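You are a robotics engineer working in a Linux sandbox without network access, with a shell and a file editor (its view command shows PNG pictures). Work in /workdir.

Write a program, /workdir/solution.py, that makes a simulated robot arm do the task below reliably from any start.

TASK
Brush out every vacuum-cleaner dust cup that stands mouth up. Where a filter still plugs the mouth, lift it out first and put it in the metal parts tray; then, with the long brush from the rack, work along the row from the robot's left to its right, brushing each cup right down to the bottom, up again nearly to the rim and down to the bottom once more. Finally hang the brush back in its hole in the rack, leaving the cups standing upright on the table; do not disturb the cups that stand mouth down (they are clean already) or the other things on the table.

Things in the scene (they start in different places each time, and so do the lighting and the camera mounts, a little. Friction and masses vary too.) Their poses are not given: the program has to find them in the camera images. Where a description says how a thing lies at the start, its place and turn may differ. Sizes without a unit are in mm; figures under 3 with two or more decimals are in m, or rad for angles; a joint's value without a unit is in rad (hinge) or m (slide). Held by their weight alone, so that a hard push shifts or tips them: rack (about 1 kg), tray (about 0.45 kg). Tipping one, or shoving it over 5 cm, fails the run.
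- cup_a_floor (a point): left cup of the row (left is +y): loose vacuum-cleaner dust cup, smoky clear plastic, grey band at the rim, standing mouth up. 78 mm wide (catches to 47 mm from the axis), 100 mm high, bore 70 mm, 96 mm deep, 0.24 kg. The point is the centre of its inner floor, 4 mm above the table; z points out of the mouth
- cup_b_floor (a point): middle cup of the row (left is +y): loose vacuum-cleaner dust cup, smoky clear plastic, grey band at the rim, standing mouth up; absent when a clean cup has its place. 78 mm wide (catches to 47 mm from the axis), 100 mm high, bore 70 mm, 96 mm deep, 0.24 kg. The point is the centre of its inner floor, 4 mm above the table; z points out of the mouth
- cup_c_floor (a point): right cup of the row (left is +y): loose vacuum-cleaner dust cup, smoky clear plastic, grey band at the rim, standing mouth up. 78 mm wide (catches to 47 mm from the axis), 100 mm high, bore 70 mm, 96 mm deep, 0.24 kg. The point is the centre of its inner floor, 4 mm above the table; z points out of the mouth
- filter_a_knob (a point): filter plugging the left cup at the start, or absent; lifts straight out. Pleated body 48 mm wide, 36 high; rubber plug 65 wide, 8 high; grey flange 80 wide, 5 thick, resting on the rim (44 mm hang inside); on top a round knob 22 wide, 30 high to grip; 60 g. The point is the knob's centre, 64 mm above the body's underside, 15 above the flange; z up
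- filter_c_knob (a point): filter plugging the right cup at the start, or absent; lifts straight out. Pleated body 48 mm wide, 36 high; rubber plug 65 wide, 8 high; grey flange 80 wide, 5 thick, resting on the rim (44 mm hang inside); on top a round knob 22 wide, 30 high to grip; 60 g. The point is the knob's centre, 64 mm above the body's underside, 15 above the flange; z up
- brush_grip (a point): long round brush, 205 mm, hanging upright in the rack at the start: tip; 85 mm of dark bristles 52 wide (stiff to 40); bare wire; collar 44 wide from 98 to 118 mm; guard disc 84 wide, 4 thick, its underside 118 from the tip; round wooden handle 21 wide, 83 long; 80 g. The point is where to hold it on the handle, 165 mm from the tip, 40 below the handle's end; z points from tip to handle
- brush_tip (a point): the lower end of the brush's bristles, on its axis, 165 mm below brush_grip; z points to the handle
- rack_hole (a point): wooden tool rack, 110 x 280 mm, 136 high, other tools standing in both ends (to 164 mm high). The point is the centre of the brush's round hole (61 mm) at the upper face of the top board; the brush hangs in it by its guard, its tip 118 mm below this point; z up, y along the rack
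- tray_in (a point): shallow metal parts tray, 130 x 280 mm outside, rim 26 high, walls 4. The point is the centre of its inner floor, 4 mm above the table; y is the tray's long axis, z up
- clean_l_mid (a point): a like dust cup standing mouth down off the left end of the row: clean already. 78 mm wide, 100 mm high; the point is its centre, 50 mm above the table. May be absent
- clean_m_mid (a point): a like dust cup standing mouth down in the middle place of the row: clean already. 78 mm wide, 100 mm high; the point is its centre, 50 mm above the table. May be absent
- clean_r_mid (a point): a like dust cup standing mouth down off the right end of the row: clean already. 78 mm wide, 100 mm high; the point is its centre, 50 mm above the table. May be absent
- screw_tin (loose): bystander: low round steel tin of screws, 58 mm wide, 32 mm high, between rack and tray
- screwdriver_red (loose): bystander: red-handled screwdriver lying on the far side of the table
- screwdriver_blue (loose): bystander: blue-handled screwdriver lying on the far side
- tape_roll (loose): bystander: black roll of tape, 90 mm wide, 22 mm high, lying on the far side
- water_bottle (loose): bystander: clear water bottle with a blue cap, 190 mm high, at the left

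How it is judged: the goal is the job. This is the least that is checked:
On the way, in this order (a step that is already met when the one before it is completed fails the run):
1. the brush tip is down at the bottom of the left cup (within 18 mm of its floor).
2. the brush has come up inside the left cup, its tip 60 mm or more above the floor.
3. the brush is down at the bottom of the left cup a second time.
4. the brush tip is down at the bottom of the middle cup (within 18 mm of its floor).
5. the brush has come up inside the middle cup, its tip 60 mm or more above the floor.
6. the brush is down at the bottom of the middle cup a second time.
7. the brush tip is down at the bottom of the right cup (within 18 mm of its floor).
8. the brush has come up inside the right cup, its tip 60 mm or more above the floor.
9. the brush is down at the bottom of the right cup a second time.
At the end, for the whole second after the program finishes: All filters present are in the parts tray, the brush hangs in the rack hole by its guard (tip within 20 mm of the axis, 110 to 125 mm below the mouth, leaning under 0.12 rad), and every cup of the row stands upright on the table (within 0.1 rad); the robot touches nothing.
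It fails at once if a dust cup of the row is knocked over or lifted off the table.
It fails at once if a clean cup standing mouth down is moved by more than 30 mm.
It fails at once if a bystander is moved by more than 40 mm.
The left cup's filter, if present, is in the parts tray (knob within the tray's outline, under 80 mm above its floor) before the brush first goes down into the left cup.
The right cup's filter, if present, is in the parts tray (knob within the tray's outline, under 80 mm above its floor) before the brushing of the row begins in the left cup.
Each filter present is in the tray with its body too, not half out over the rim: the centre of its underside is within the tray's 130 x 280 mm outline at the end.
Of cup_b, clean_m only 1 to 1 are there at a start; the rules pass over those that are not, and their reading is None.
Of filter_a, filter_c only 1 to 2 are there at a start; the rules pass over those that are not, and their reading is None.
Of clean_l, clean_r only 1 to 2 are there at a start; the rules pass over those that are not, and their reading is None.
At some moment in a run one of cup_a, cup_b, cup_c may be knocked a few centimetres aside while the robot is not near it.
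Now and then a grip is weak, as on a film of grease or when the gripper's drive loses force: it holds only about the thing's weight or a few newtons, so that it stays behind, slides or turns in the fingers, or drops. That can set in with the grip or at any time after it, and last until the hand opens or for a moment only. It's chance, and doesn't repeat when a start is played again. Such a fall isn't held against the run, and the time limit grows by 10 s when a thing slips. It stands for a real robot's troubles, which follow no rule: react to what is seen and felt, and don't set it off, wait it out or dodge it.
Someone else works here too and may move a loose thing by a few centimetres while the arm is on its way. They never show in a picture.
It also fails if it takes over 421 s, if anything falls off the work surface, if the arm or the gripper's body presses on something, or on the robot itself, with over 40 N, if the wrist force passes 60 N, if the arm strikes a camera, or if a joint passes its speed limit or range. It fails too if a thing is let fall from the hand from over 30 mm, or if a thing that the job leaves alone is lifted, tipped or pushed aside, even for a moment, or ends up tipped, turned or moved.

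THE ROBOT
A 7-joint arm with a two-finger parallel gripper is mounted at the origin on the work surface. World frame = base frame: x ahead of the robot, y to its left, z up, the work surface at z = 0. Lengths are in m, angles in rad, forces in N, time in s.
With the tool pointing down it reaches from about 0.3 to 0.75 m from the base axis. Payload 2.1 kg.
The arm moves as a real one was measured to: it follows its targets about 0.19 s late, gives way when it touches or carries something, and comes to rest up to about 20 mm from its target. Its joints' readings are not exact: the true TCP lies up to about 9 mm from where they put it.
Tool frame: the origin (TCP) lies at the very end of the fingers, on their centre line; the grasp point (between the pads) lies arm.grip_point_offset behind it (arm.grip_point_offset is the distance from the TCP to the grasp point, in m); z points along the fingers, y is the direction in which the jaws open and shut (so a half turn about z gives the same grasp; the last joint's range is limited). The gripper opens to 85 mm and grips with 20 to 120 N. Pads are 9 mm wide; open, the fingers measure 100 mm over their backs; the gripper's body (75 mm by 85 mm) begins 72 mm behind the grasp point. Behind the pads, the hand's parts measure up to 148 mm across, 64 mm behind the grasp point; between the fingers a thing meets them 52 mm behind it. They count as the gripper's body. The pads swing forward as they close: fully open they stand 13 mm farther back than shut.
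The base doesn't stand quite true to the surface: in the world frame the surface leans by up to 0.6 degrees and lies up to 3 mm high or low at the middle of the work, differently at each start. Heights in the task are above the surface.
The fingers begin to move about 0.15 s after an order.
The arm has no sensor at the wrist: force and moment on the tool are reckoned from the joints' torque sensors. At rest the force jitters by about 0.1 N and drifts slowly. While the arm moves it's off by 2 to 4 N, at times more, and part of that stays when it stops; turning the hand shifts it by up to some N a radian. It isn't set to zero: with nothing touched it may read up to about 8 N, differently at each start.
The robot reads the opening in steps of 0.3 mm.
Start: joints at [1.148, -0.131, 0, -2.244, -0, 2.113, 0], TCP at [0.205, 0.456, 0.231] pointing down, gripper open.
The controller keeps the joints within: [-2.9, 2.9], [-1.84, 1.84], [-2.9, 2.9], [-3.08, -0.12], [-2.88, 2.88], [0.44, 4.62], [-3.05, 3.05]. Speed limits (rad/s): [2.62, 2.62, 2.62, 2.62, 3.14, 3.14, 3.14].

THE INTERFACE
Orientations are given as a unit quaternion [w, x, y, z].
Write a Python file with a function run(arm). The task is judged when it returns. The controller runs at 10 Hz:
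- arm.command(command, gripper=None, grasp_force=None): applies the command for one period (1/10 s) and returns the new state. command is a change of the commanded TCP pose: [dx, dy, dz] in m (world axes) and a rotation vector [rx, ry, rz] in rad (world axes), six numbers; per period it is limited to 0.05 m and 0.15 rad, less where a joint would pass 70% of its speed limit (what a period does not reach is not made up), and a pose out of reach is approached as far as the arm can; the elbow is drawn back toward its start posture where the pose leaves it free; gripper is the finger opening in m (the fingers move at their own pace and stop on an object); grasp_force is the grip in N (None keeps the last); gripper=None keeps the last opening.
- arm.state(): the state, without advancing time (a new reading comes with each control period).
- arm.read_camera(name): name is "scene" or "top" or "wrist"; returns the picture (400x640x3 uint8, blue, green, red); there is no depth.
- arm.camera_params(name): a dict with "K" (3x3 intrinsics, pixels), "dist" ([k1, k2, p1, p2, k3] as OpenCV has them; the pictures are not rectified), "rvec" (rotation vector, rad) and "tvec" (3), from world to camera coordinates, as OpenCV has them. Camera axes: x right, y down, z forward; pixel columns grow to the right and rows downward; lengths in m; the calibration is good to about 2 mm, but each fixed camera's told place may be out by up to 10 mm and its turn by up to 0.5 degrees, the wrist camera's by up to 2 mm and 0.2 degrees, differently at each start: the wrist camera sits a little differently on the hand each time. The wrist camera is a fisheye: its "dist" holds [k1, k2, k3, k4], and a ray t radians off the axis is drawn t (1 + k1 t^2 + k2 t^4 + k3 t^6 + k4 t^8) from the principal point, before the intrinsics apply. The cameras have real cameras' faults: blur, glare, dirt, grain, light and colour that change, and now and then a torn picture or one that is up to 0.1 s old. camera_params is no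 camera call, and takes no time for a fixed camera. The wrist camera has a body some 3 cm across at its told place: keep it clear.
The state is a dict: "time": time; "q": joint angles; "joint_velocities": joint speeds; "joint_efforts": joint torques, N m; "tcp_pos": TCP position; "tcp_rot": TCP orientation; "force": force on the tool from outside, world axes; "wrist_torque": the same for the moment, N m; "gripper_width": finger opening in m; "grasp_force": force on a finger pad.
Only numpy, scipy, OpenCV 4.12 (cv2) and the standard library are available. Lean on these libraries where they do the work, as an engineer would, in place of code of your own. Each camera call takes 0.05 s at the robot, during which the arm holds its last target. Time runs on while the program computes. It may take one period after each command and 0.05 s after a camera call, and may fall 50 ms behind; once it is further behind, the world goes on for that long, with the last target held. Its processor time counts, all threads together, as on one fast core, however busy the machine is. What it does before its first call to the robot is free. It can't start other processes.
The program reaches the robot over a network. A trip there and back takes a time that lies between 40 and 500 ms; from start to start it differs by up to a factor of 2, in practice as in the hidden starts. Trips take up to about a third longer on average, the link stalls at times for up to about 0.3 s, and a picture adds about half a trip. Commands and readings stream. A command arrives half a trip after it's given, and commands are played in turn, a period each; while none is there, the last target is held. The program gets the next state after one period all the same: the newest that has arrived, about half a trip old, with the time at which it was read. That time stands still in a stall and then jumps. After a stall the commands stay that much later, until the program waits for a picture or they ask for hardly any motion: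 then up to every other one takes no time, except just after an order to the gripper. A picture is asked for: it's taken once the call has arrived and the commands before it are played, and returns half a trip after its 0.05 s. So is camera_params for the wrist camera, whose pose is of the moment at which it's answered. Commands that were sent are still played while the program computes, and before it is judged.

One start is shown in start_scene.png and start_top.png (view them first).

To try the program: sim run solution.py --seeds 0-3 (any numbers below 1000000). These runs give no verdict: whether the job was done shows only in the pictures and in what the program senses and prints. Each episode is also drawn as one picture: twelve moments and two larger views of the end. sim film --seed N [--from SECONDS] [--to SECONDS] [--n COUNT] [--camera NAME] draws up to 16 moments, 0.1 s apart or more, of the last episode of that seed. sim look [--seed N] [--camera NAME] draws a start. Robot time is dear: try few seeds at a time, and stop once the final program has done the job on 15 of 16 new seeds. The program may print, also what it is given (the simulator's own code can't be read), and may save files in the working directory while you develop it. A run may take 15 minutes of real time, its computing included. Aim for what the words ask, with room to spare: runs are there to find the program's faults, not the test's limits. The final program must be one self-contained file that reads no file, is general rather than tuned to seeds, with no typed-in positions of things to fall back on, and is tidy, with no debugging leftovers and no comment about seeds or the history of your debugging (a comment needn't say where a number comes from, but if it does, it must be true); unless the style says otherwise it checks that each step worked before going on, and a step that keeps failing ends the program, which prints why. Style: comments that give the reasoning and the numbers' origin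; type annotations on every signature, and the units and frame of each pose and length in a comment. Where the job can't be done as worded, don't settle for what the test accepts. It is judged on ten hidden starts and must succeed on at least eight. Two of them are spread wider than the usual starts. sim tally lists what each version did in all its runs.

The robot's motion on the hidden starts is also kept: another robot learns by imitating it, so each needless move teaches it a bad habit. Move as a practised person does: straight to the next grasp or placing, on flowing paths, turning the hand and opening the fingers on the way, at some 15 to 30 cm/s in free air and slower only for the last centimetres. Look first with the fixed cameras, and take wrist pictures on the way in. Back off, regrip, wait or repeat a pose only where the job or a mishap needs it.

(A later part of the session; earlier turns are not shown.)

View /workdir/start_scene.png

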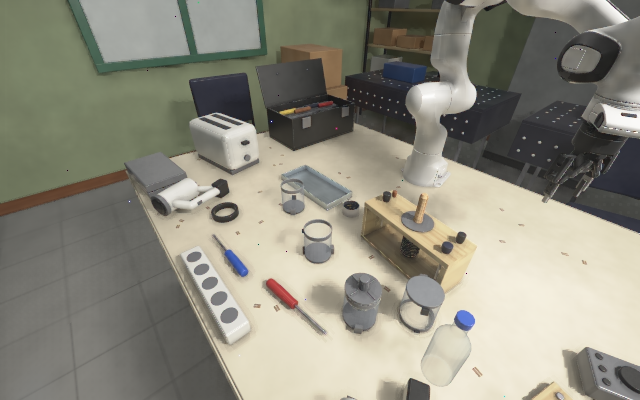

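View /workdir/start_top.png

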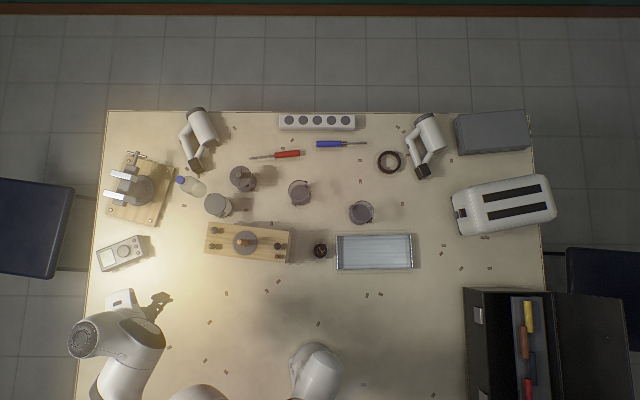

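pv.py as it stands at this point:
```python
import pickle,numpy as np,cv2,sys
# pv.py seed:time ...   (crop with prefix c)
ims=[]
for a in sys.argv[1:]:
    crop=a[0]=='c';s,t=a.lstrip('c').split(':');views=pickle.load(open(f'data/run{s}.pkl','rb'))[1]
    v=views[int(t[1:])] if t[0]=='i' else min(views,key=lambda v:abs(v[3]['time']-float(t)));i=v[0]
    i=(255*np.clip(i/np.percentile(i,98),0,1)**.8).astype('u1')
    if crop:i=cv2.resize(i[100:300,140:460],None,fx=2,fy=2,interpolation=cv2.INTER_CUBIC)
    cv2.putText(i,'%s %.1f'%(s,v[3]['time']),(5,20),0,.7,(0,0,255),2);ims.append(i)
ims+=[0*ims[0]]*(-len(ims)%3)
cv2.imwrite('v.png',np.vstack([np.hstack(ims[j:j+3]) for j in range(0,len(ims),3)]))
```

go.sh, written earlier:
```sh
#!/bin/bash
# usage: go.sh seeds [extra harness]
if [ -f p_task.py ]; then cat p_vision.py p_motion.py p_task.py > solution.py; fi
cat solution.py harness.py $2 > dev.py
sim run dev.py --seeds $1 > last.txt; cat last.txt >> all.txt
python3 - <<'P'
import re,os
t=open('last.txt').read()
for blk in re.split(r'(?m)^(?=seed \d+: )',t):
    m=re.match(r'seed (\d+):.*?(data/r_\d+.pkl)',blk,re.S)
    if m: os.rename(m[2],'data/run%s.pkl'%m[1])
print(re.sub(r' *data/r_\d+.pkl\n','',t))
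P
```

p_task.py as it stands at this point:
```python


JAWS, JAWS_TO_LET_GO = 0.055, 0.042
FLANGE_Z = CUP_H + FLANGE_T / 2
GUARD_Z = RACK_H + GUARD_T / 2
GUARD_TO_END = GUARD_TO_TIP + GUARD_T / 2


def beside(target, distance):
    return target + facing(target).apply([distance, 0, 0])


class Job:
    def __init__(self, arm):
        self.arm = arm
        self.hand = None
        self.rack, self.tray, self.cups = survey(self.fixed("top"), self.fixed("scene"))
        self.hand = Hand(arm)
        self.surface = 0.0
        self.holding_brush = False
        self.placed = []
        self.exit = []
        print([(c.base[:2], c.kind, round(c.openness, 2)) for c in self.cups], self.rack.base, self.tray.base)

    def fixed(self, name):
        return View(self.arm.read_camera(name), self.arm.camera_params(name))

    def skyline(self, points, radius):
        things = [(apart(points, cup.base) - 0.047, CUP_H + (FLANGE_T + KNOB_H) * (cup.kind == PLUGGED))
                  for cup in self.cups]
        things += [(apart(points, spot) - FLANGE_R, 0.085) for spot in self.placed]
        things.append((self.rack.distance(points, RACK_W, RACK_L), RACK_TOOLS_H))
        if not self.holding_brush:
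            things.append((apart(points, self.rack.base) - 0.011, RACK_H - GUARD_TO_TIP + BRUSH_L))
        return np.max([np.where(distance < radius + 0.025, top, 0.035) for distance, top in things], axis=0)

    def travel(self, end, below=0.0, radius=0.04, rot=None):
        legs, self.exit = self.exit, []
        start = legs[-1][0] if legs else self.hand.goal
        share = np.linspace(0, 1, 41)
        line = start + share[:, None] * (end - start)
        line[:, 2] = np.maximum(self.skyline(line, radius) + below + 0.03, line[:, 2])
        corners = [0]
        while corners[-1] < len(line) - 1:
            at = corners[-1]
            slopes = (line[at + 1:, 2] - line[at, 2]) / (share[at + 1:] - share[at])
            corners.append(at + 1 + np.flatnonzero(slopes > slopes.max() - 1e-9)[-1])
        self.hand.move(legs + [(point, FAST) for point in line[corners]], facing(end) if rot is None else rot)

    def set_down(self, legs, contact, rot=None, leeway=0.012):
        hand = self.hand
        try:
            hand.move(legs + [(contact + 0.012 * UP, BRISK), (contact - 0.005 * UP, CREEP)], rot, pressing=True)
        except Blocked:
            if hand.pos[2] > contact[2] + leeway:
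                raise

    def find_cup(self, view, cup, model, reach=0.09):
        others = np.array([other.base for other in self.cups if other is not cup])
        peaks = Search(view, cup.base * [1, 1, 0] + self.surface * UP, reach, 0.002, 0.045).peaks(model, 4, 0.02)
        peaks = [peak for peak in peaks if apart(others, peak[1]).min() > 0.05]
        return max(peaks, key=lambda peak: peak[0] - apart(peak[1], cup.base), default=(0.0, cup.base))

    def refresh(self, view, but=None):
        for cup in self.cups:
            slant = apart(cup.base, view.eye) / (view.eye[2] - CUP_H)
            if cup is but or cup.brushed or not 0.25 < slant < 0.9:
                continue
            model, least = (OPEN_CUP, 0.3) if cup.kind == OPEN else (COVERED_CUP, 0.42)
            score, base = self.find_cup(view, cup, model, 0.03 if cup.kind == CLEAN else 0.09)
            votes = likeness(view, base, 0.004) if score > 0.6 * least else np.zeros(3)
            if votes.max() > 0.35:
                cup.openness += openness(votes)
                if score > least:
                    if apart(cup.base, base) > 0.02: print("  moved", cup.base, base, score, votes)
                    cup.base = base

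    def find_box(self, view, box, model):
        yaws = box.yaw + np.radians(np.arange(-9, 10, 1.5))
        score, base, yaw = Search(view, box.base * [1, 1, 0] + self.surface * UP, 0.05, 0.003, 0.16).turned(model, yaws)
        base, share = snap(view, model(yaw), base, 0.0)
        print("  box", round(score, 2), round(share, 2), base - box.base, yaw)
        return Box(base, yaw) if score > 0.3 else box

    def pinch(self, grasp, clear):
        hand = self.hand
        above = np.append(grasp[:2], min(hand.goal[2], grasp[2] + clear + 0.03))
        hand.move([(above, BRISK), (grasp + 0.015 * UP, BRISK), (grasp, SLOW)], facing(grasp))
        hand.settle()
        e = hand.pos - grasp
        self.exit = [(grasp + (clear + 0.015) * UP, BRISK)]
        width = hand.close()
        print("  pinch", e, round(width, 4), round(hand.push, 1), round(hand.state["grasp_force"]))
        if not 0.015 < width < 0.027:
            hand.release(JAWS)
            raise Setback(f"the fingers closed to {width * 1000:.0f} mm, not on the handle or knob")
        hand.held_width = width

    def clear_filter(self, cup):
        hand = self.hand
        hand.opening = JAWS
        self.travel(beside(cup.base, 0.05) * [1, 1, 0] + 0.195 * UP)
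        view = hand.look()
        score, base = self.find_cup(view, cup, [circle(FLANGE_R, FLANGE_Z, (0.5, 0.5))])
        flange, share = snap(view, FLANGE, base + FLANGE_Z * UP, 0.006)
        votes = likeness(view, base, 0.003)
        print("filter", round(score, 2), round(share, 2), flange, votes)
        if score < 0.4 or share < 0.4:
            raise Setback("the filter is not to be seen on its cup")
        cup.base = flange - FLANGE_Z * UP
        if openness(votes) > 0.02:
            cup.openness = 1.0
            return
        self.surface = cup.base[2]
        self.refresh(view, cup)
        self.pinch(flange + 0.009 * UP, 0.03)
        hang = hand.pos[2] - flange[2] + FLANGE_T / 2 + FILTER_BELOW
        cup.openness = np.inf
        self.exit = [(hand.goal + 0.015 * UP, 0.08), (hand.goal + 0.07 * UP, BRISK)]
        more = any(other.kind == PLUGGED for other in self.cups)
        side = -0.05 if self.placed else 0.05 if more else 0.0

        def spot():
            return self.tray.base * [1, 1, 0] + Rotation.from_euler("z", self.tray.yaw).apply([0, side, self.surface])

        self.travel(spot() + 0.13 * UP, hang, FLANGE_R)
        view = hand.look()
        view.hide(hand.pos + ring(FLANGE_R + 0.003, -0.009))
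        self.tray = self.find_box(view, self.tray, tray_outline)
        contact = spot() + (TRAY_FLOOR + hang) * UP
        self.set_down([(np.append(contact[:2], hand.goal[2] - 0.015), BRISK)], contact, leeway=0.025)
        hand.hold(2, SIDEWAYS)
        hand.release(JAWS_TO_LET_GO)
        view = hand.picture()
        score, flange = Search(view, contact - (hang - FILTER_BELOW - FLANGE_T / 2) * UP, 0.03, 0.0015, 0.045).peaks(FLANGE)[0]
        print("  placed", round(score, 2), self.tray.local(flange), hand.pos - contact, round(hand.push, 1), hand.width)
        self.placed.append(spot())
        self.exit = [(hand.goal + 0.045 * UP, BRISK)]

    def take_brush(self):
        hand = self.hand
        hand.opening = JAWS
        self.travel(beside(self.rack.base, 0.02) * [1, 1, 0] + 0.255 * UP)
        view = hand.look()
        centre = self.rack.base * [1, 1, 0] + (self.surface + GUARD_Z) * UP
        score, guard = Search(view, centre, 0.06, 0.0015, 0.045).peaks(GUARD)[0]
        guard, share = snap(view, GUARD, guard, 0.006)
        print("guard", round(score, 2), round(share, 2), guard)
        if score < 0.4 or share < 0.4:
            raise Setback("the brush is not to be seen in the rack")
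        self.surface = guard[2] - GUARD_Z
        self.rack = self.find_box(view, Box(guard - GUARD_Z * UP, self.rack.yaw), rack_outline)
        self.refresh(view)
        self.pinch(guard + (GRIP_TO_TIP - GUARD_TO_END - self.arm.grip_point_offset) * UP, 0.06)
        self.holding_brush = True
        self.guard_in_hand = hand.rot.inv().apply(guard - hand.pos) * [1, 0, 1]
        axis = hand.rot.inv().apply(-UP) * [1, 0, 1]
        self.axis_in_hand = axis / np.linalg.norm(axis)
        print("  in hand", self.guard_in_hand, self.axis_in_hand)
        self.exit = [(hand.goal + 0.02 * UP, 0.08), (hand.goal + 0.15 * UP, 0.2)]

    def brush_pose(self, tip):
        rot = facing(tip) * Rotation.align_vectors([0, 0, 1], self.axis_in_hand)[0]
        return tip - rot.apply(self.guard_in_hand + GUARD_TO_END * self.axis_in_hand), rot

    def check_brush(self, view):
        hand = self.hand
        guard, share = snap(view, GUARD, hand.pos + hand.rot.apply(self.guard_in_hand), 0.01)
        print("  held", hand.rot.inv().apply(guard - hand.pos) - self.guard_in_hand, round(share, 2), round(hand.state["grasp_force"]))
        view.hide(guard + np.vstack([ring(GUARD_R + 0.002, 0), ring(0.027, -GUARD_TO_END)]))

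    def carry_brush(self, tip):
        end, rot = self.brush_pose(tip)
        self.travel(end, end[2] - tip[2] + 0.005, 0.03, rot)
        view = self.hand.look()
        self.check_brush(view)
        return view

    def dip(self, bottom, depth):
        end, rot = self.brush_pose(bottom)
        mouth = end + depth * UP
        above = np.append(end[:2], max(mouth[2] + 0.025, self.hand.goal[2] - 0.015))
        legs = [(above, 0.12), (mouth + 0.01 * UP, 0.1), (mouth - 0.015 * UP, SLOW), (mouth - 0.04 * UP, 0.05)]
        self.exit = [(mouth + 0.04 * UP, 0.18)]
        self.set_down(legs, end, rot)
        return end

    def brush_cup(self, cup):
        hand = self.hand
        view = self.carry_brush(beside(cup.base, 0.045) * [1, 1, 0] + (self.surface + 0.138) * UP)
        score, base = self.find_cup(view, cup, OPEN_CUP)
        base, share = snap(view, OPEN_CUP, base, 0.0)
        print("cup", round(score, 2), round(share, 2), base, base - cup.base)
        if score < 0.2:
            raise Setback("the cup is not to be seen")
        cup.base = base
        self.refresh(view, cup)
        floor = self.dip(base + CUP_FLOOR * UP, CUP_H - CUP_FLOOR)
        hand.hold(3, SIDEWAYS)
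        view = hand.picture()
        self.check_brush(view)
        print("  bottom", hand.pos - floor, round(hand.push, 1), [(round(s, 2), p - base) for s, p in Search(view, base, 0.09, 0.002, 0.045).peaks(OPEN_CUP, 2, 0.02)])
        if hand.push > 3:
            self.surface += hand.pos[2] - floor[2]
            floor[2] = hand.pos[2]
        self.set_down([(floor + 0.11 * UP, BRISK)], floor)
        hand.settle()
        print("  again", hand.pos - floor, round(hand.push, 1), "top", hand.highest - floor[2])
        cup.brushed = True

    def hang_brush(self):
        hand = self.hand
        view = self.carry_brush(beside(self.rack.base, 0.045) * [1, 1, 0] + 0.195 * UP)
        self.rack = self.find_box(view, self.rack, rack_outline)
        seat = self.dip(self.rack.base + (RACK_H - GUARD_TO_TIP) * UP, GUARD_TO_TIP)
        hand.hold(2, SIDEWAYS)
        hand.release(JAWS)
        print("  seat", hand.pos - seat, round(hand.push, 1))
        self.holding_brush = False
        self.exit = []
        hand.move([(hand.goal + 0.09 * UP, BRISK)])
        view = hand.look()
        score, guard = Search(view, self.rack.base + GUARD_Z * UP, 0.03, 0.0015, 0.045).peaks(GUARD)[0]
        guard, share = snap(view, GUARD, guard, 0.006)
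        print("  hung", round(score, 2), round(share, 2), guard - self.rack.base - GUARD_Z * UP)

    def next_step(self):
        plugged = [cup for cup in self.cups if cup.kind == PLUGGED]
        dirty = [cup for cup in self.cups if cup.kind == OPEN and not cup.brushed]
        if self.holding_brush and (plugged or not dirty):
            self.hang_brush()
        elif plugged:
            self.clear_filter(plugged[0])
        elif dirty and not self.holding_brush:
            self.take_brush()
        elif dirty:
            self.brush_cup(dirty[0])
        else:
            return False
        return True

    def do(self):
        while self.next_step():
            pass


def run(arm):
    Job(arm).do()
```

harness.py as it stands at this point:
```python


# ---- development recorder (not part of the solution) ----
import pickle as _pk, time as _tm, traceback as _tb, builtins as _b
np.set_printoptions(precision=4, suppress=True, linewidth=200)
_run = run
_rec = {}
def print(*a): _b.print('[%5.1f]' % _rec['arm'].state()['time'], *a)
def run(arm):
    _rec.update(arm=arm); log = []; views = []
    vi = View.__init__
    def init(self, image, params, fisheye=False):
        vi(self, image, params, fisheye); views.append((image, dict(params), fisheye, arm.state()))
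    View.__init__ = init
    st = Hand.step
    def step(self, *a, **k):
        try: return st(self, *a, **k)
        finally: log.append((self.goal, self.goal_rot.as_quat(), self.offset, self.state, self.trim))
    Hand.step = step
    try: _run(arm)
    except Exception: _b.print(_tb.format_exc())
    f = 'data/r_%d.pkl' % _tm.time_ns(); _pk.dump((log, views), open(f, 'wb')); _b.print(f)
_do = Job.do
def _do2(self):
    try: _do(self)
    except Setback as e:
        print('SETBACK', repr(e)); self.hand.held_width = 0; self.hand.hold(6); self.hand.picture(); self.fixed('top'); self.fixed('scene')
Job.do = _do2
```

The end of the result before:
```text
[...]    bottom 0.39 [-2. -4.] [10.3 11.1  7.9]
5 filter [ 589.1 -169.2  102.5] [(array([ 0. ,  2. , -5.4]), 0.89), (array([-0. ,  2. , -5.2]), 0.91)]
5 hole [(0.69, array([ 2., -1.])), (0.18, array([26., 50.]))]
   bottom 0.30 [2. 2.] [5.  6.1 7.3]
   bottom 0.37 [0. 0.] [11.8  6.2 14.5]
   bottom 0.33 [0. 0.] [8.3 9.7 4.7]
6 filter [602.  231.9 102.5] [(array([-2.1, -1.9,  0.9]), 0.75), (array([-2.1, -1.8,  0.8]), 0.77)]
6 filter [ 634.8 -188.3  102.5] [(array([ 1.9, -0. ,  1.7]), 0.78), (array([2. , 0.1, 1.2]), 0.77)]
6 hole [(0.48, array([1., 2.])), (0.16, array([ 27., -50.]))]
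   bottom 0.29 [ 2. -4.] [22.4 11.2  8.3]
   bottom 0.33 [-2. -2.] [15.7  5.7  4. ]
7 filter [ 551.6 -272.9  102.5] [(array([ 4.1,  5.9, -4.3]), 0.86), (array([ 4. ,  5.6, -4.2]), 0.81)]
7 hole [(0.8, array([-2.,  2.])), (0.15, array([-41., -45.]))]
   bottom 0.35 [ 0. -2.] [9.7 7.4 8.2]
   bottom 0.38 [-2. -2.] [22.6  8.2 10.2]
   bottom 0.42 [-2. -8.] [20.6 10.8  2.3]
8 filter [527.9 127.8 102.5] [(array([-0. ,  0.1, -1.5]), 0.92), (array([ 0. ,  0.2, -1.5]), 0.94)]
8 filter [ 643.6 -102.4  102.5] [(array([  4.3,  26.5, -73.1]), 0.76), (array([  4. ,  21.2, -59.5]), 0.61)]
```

```bash
cd /workdir; python3 - <<'E'
s=open('p_task.py').read()
s=s.replace("beside(cup.base, 0.02) * [1, 1, 0] + 0.195","beside(cup.base, 0.05) * [1, 1, 0] + 0.195")
open('p_task.py','w').write(s)
E
cat > inj.sh <<'E'
#!/bin/bash
# inj.sh seeds "python expr of (job,hand) that triggers a drop"
cat > h_inj.py <<P
_step0 = Hand.step; _inj = dict(n=0, k=0); _nx = Job.next_step
def _nx2(self): _inj['job'] = self; return _nx(self)
Job.next_step = _nx2
def _step1(self, *a, **k):
    job, hand = _inj.get('job'), self
    _inj['k'] = _inj['k'] + 1 if self.held_width else 0; t = _inj['k'] / 10
    if not _inj['n'] and self.held_width and ($2): _inj['n'] = 1; print('INJECT drop at', self.pos)
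    if 1 <= _inj['n'] <= ${3:-3}:
        _inj['n'] += 1; keep = self.opening; self.opening = 0.03
        try: return _step0(self, *a, **k)
        finally: self.opening = keep
    return _step0(self, *a, **k)
Hand.step = _step1
P
./go.sh $1 h_inj.py
E
chmod +x inj.sh
python3 - <<'E'
s=open('harness.py').read()
s=s.replace("self.hand.hold(6); self.hand.picture()","self.hand.opening = 0.055; self.hand.move([(self.hand.pos * [1, 1, 0] + [-0.02, 0.04, 0.30], 0.2)]); self.hand.look()")
open('harness.py','w').write(s)
E
F='grep -E "seed|INJ|SETB|peaks|Trace|Error"'
./inj.sh 9,10,12 "t>1.2" | eval $F; ./inj.sh 13,14,16 "t>1.7" | eval $F; python3 pv.py 9:i-3 10:i-3 12:i-3 13:i-3 14:i-3 16:i-3; cp v.png v2.png
./inj.sh 18,20,24 "job.holding_brush and t>2.4" | eval $F; ./inj.sh 21,23,25 "job.holding_brush and t>4 and hand.pos[2]<0.2" | eval $F; python3 pv.py 18:i-3 20:i-3 24:i-3 21:i-3 23:i-3 25:i-3 21:i-1 23:i-1 18:i-1
```

View /workdir/v2.png

View /workdir/v.png

```text
seed 9: ran (15.67 s, 0.47 s of it while the program computed)
  peaks (forces smoothed over 0.04 s; joint_speed as a share of its limit): {'wrist_N': 3.84, 'joint_speed': 0.31}; upsets: ['tray was moved 22 mm at 10.4 s']
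    [  9.6] INJECT drop at [0.64   0.2041 0.1421]
    [ 10.6] SETBACK Slipped('the fingers have lost what they held')
seed 10: ran (16.2 s, 0.43 s of it while the program computed)
  peaks (forces smoothed over 0.04 s; joint_speed as a share of its limit): {'wrist_N': 3.35, 'joint_speed': 0.28}
    [  9.7] INJECT drop at [0.7021 0.1444 0.1414]
    [ 10.7] SETBACK Slipped('the fingers have lost what they held')
seed 12: ran (14.9 s, 0.46 s of it while the program computed)
  peaks (forces smoothed over 0.04 s; joint_speed as a share of its limit): {'wrist_N': 4.01, 'joint_speed': 0.34}
    [  9.1] INJECT drop at [0.549  0.1112 0.1507]
    [ 10.1] SETBACK Slipped('the fingers have lost what they held')
seed 9 drawn, picture: /workdir/pics/film_62_9.png
seed 10 drawn, picture: /workdir/pics/film_62_10.png
seed 12 drawn, picture: /workdir/pics/film_62_12.png
seed 13: ran (15.44 s, 0.46 s of it while the program computed)
  peaks (forces smoothed over 0.04 s; joint_speed as a share of its limit): {'wrist_N': 4.64, 'joint_speed': 0.32}; upsets: ['cup_b was moved 32 mm at 6.2 s']
    [  9.7] INJECT drop at [0.6886 0.0521 0.2403]
    [ 10.7] SETBACK Slipped('the fingers have lost what they held')
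seed 14: ran (14.47 s, 0.51 s of it while the program computed)
  peaks (forces smoothed over 0.04 s; joint_speed as a share of its limit): {'wrist_N': 4.78, 'joint_speed': 0.38}
    [  8.6] INJECT drop at [0.4887 0.2704 0.1754]
    [  9.9] SETBACK Slipped('the fingers have lost what they held')
seed 16: ran (17.8 s, 0.54 s of it while the program computed)
  peaks (forces smoothed over 0.04 s; joint_speed as a share of its limit): {'wrist_N': 3.75, 'joint_speed': 0.3}; upsets: ['tray was moved 20 mm at 3.8 s']
    [ 10.7] INJECT drop at [0.6573 0.2309 0.182 ]
    [ 12.2] SETBACK Slipped('the fingers have lost what they held')
seed 13 drawn, picture: /workdir/pics/film_65_13.png
seed 14 drawn, picture: /workdir/pics/film_65_14.png
seed 16 drawn, picture: /workdir/pics/film_65_16.png
seed 18: ran (32.78 s, 0.55 s of it while the program computed)
  peaks (forces smoothed over 0.04 s; joint_speed as a share of its limit): {'wrist_N': 4.49, 'joint_speed': 0.31}; upsets: ['cup_a knocked at 7.8 s', 'tray was moved 35 mm at 12.9 s']
    [ 26.3] INJECT drop at [ 0.5449 -0.0329  0.3469]
    [ 27.9] SETBACK Slipped('the fingers have lost what they held')
seed 20: ran (27.05 s, 0.52 s of it while the program computed)
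  peaks (forces smoothed over 0.04 s; joint_speed as a share of its limit): {'wrist_N': 4.62, 'joint_speed': 0.43}; upsets: ['cup_b was moved 26 mm at 4.1 s']
    [ 21.9] INJECT drop at [ 0.4798 -0.1283  0.3386]
    [ 22.8] SETBACK Slipped('the fingers have lost what they held')
seed 24: ran (30.34 s, 0.48 s of it while the program computed)
  peaks (forces smoothed over 0.04 s; joint_speed as a share of its limit): {'wrist_N': 5.32, 'joint_speed': 0.25}; upsets: ['tray was moved 35 mm at 11.4 s']
    [ 24.8] INJECT drop at [ 0.4615 -0.1153  0.3436]
    [ 25.8] SETBACK Slipped('the fingers have lost what they held')
seed 18 drawn, picture: /workdir/pics/film_68_18.png
seed 20 drawn, picture: /workdir/pics/film_68_20.png
seed 24 drawn, picture: /workdir/pics/film_68_24.png
seed 21: ran (60.63 s, 0.57 s of it while the program computed)
  peaks (forces smoothed over 0.04 s; joint_speed as a share of its limit): {'wrist_N': 9.0, 'joint_speed': 0.33}; upsets: ['cup_a knocked at 40.4 s']
    [ 26.2] INJECT drop at [0.6366 0.2218 0.1964]
seed 23: ran (55.23 s, 0.53 s of it while the program computed)
  peaks (forces smoothed over 0.04 s; joint_speed as a share of its limit): {'wrist_N': 8.49, 'joint_speed': 0.34}; upsets: ['tray was moved 27 mm at 10.9 s', 'cup_c knocked at 32.9 s']
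    [ 26.9] INJECT drop at [0.615  0.259  0.1988]
seed 25: ran (63.48 s, 0.6 s of it while the program computed)
  peaks (forces smoothed over 0.04 s; joint_speed as a share of its limit): {'wrist_N': 7.39, 'joint_speed': 0.34}
    [ 28.2] INJECT drop at [0.6947 0.1423 0.196 ]
seed 21 drawn, picture: /workdir/pics/film_71_21.png
seed 23 drawn, picture: /workdir/pics/film_71_23.png
seed 25 drawn, picture: /workdir/pics/film_71_25.png
```

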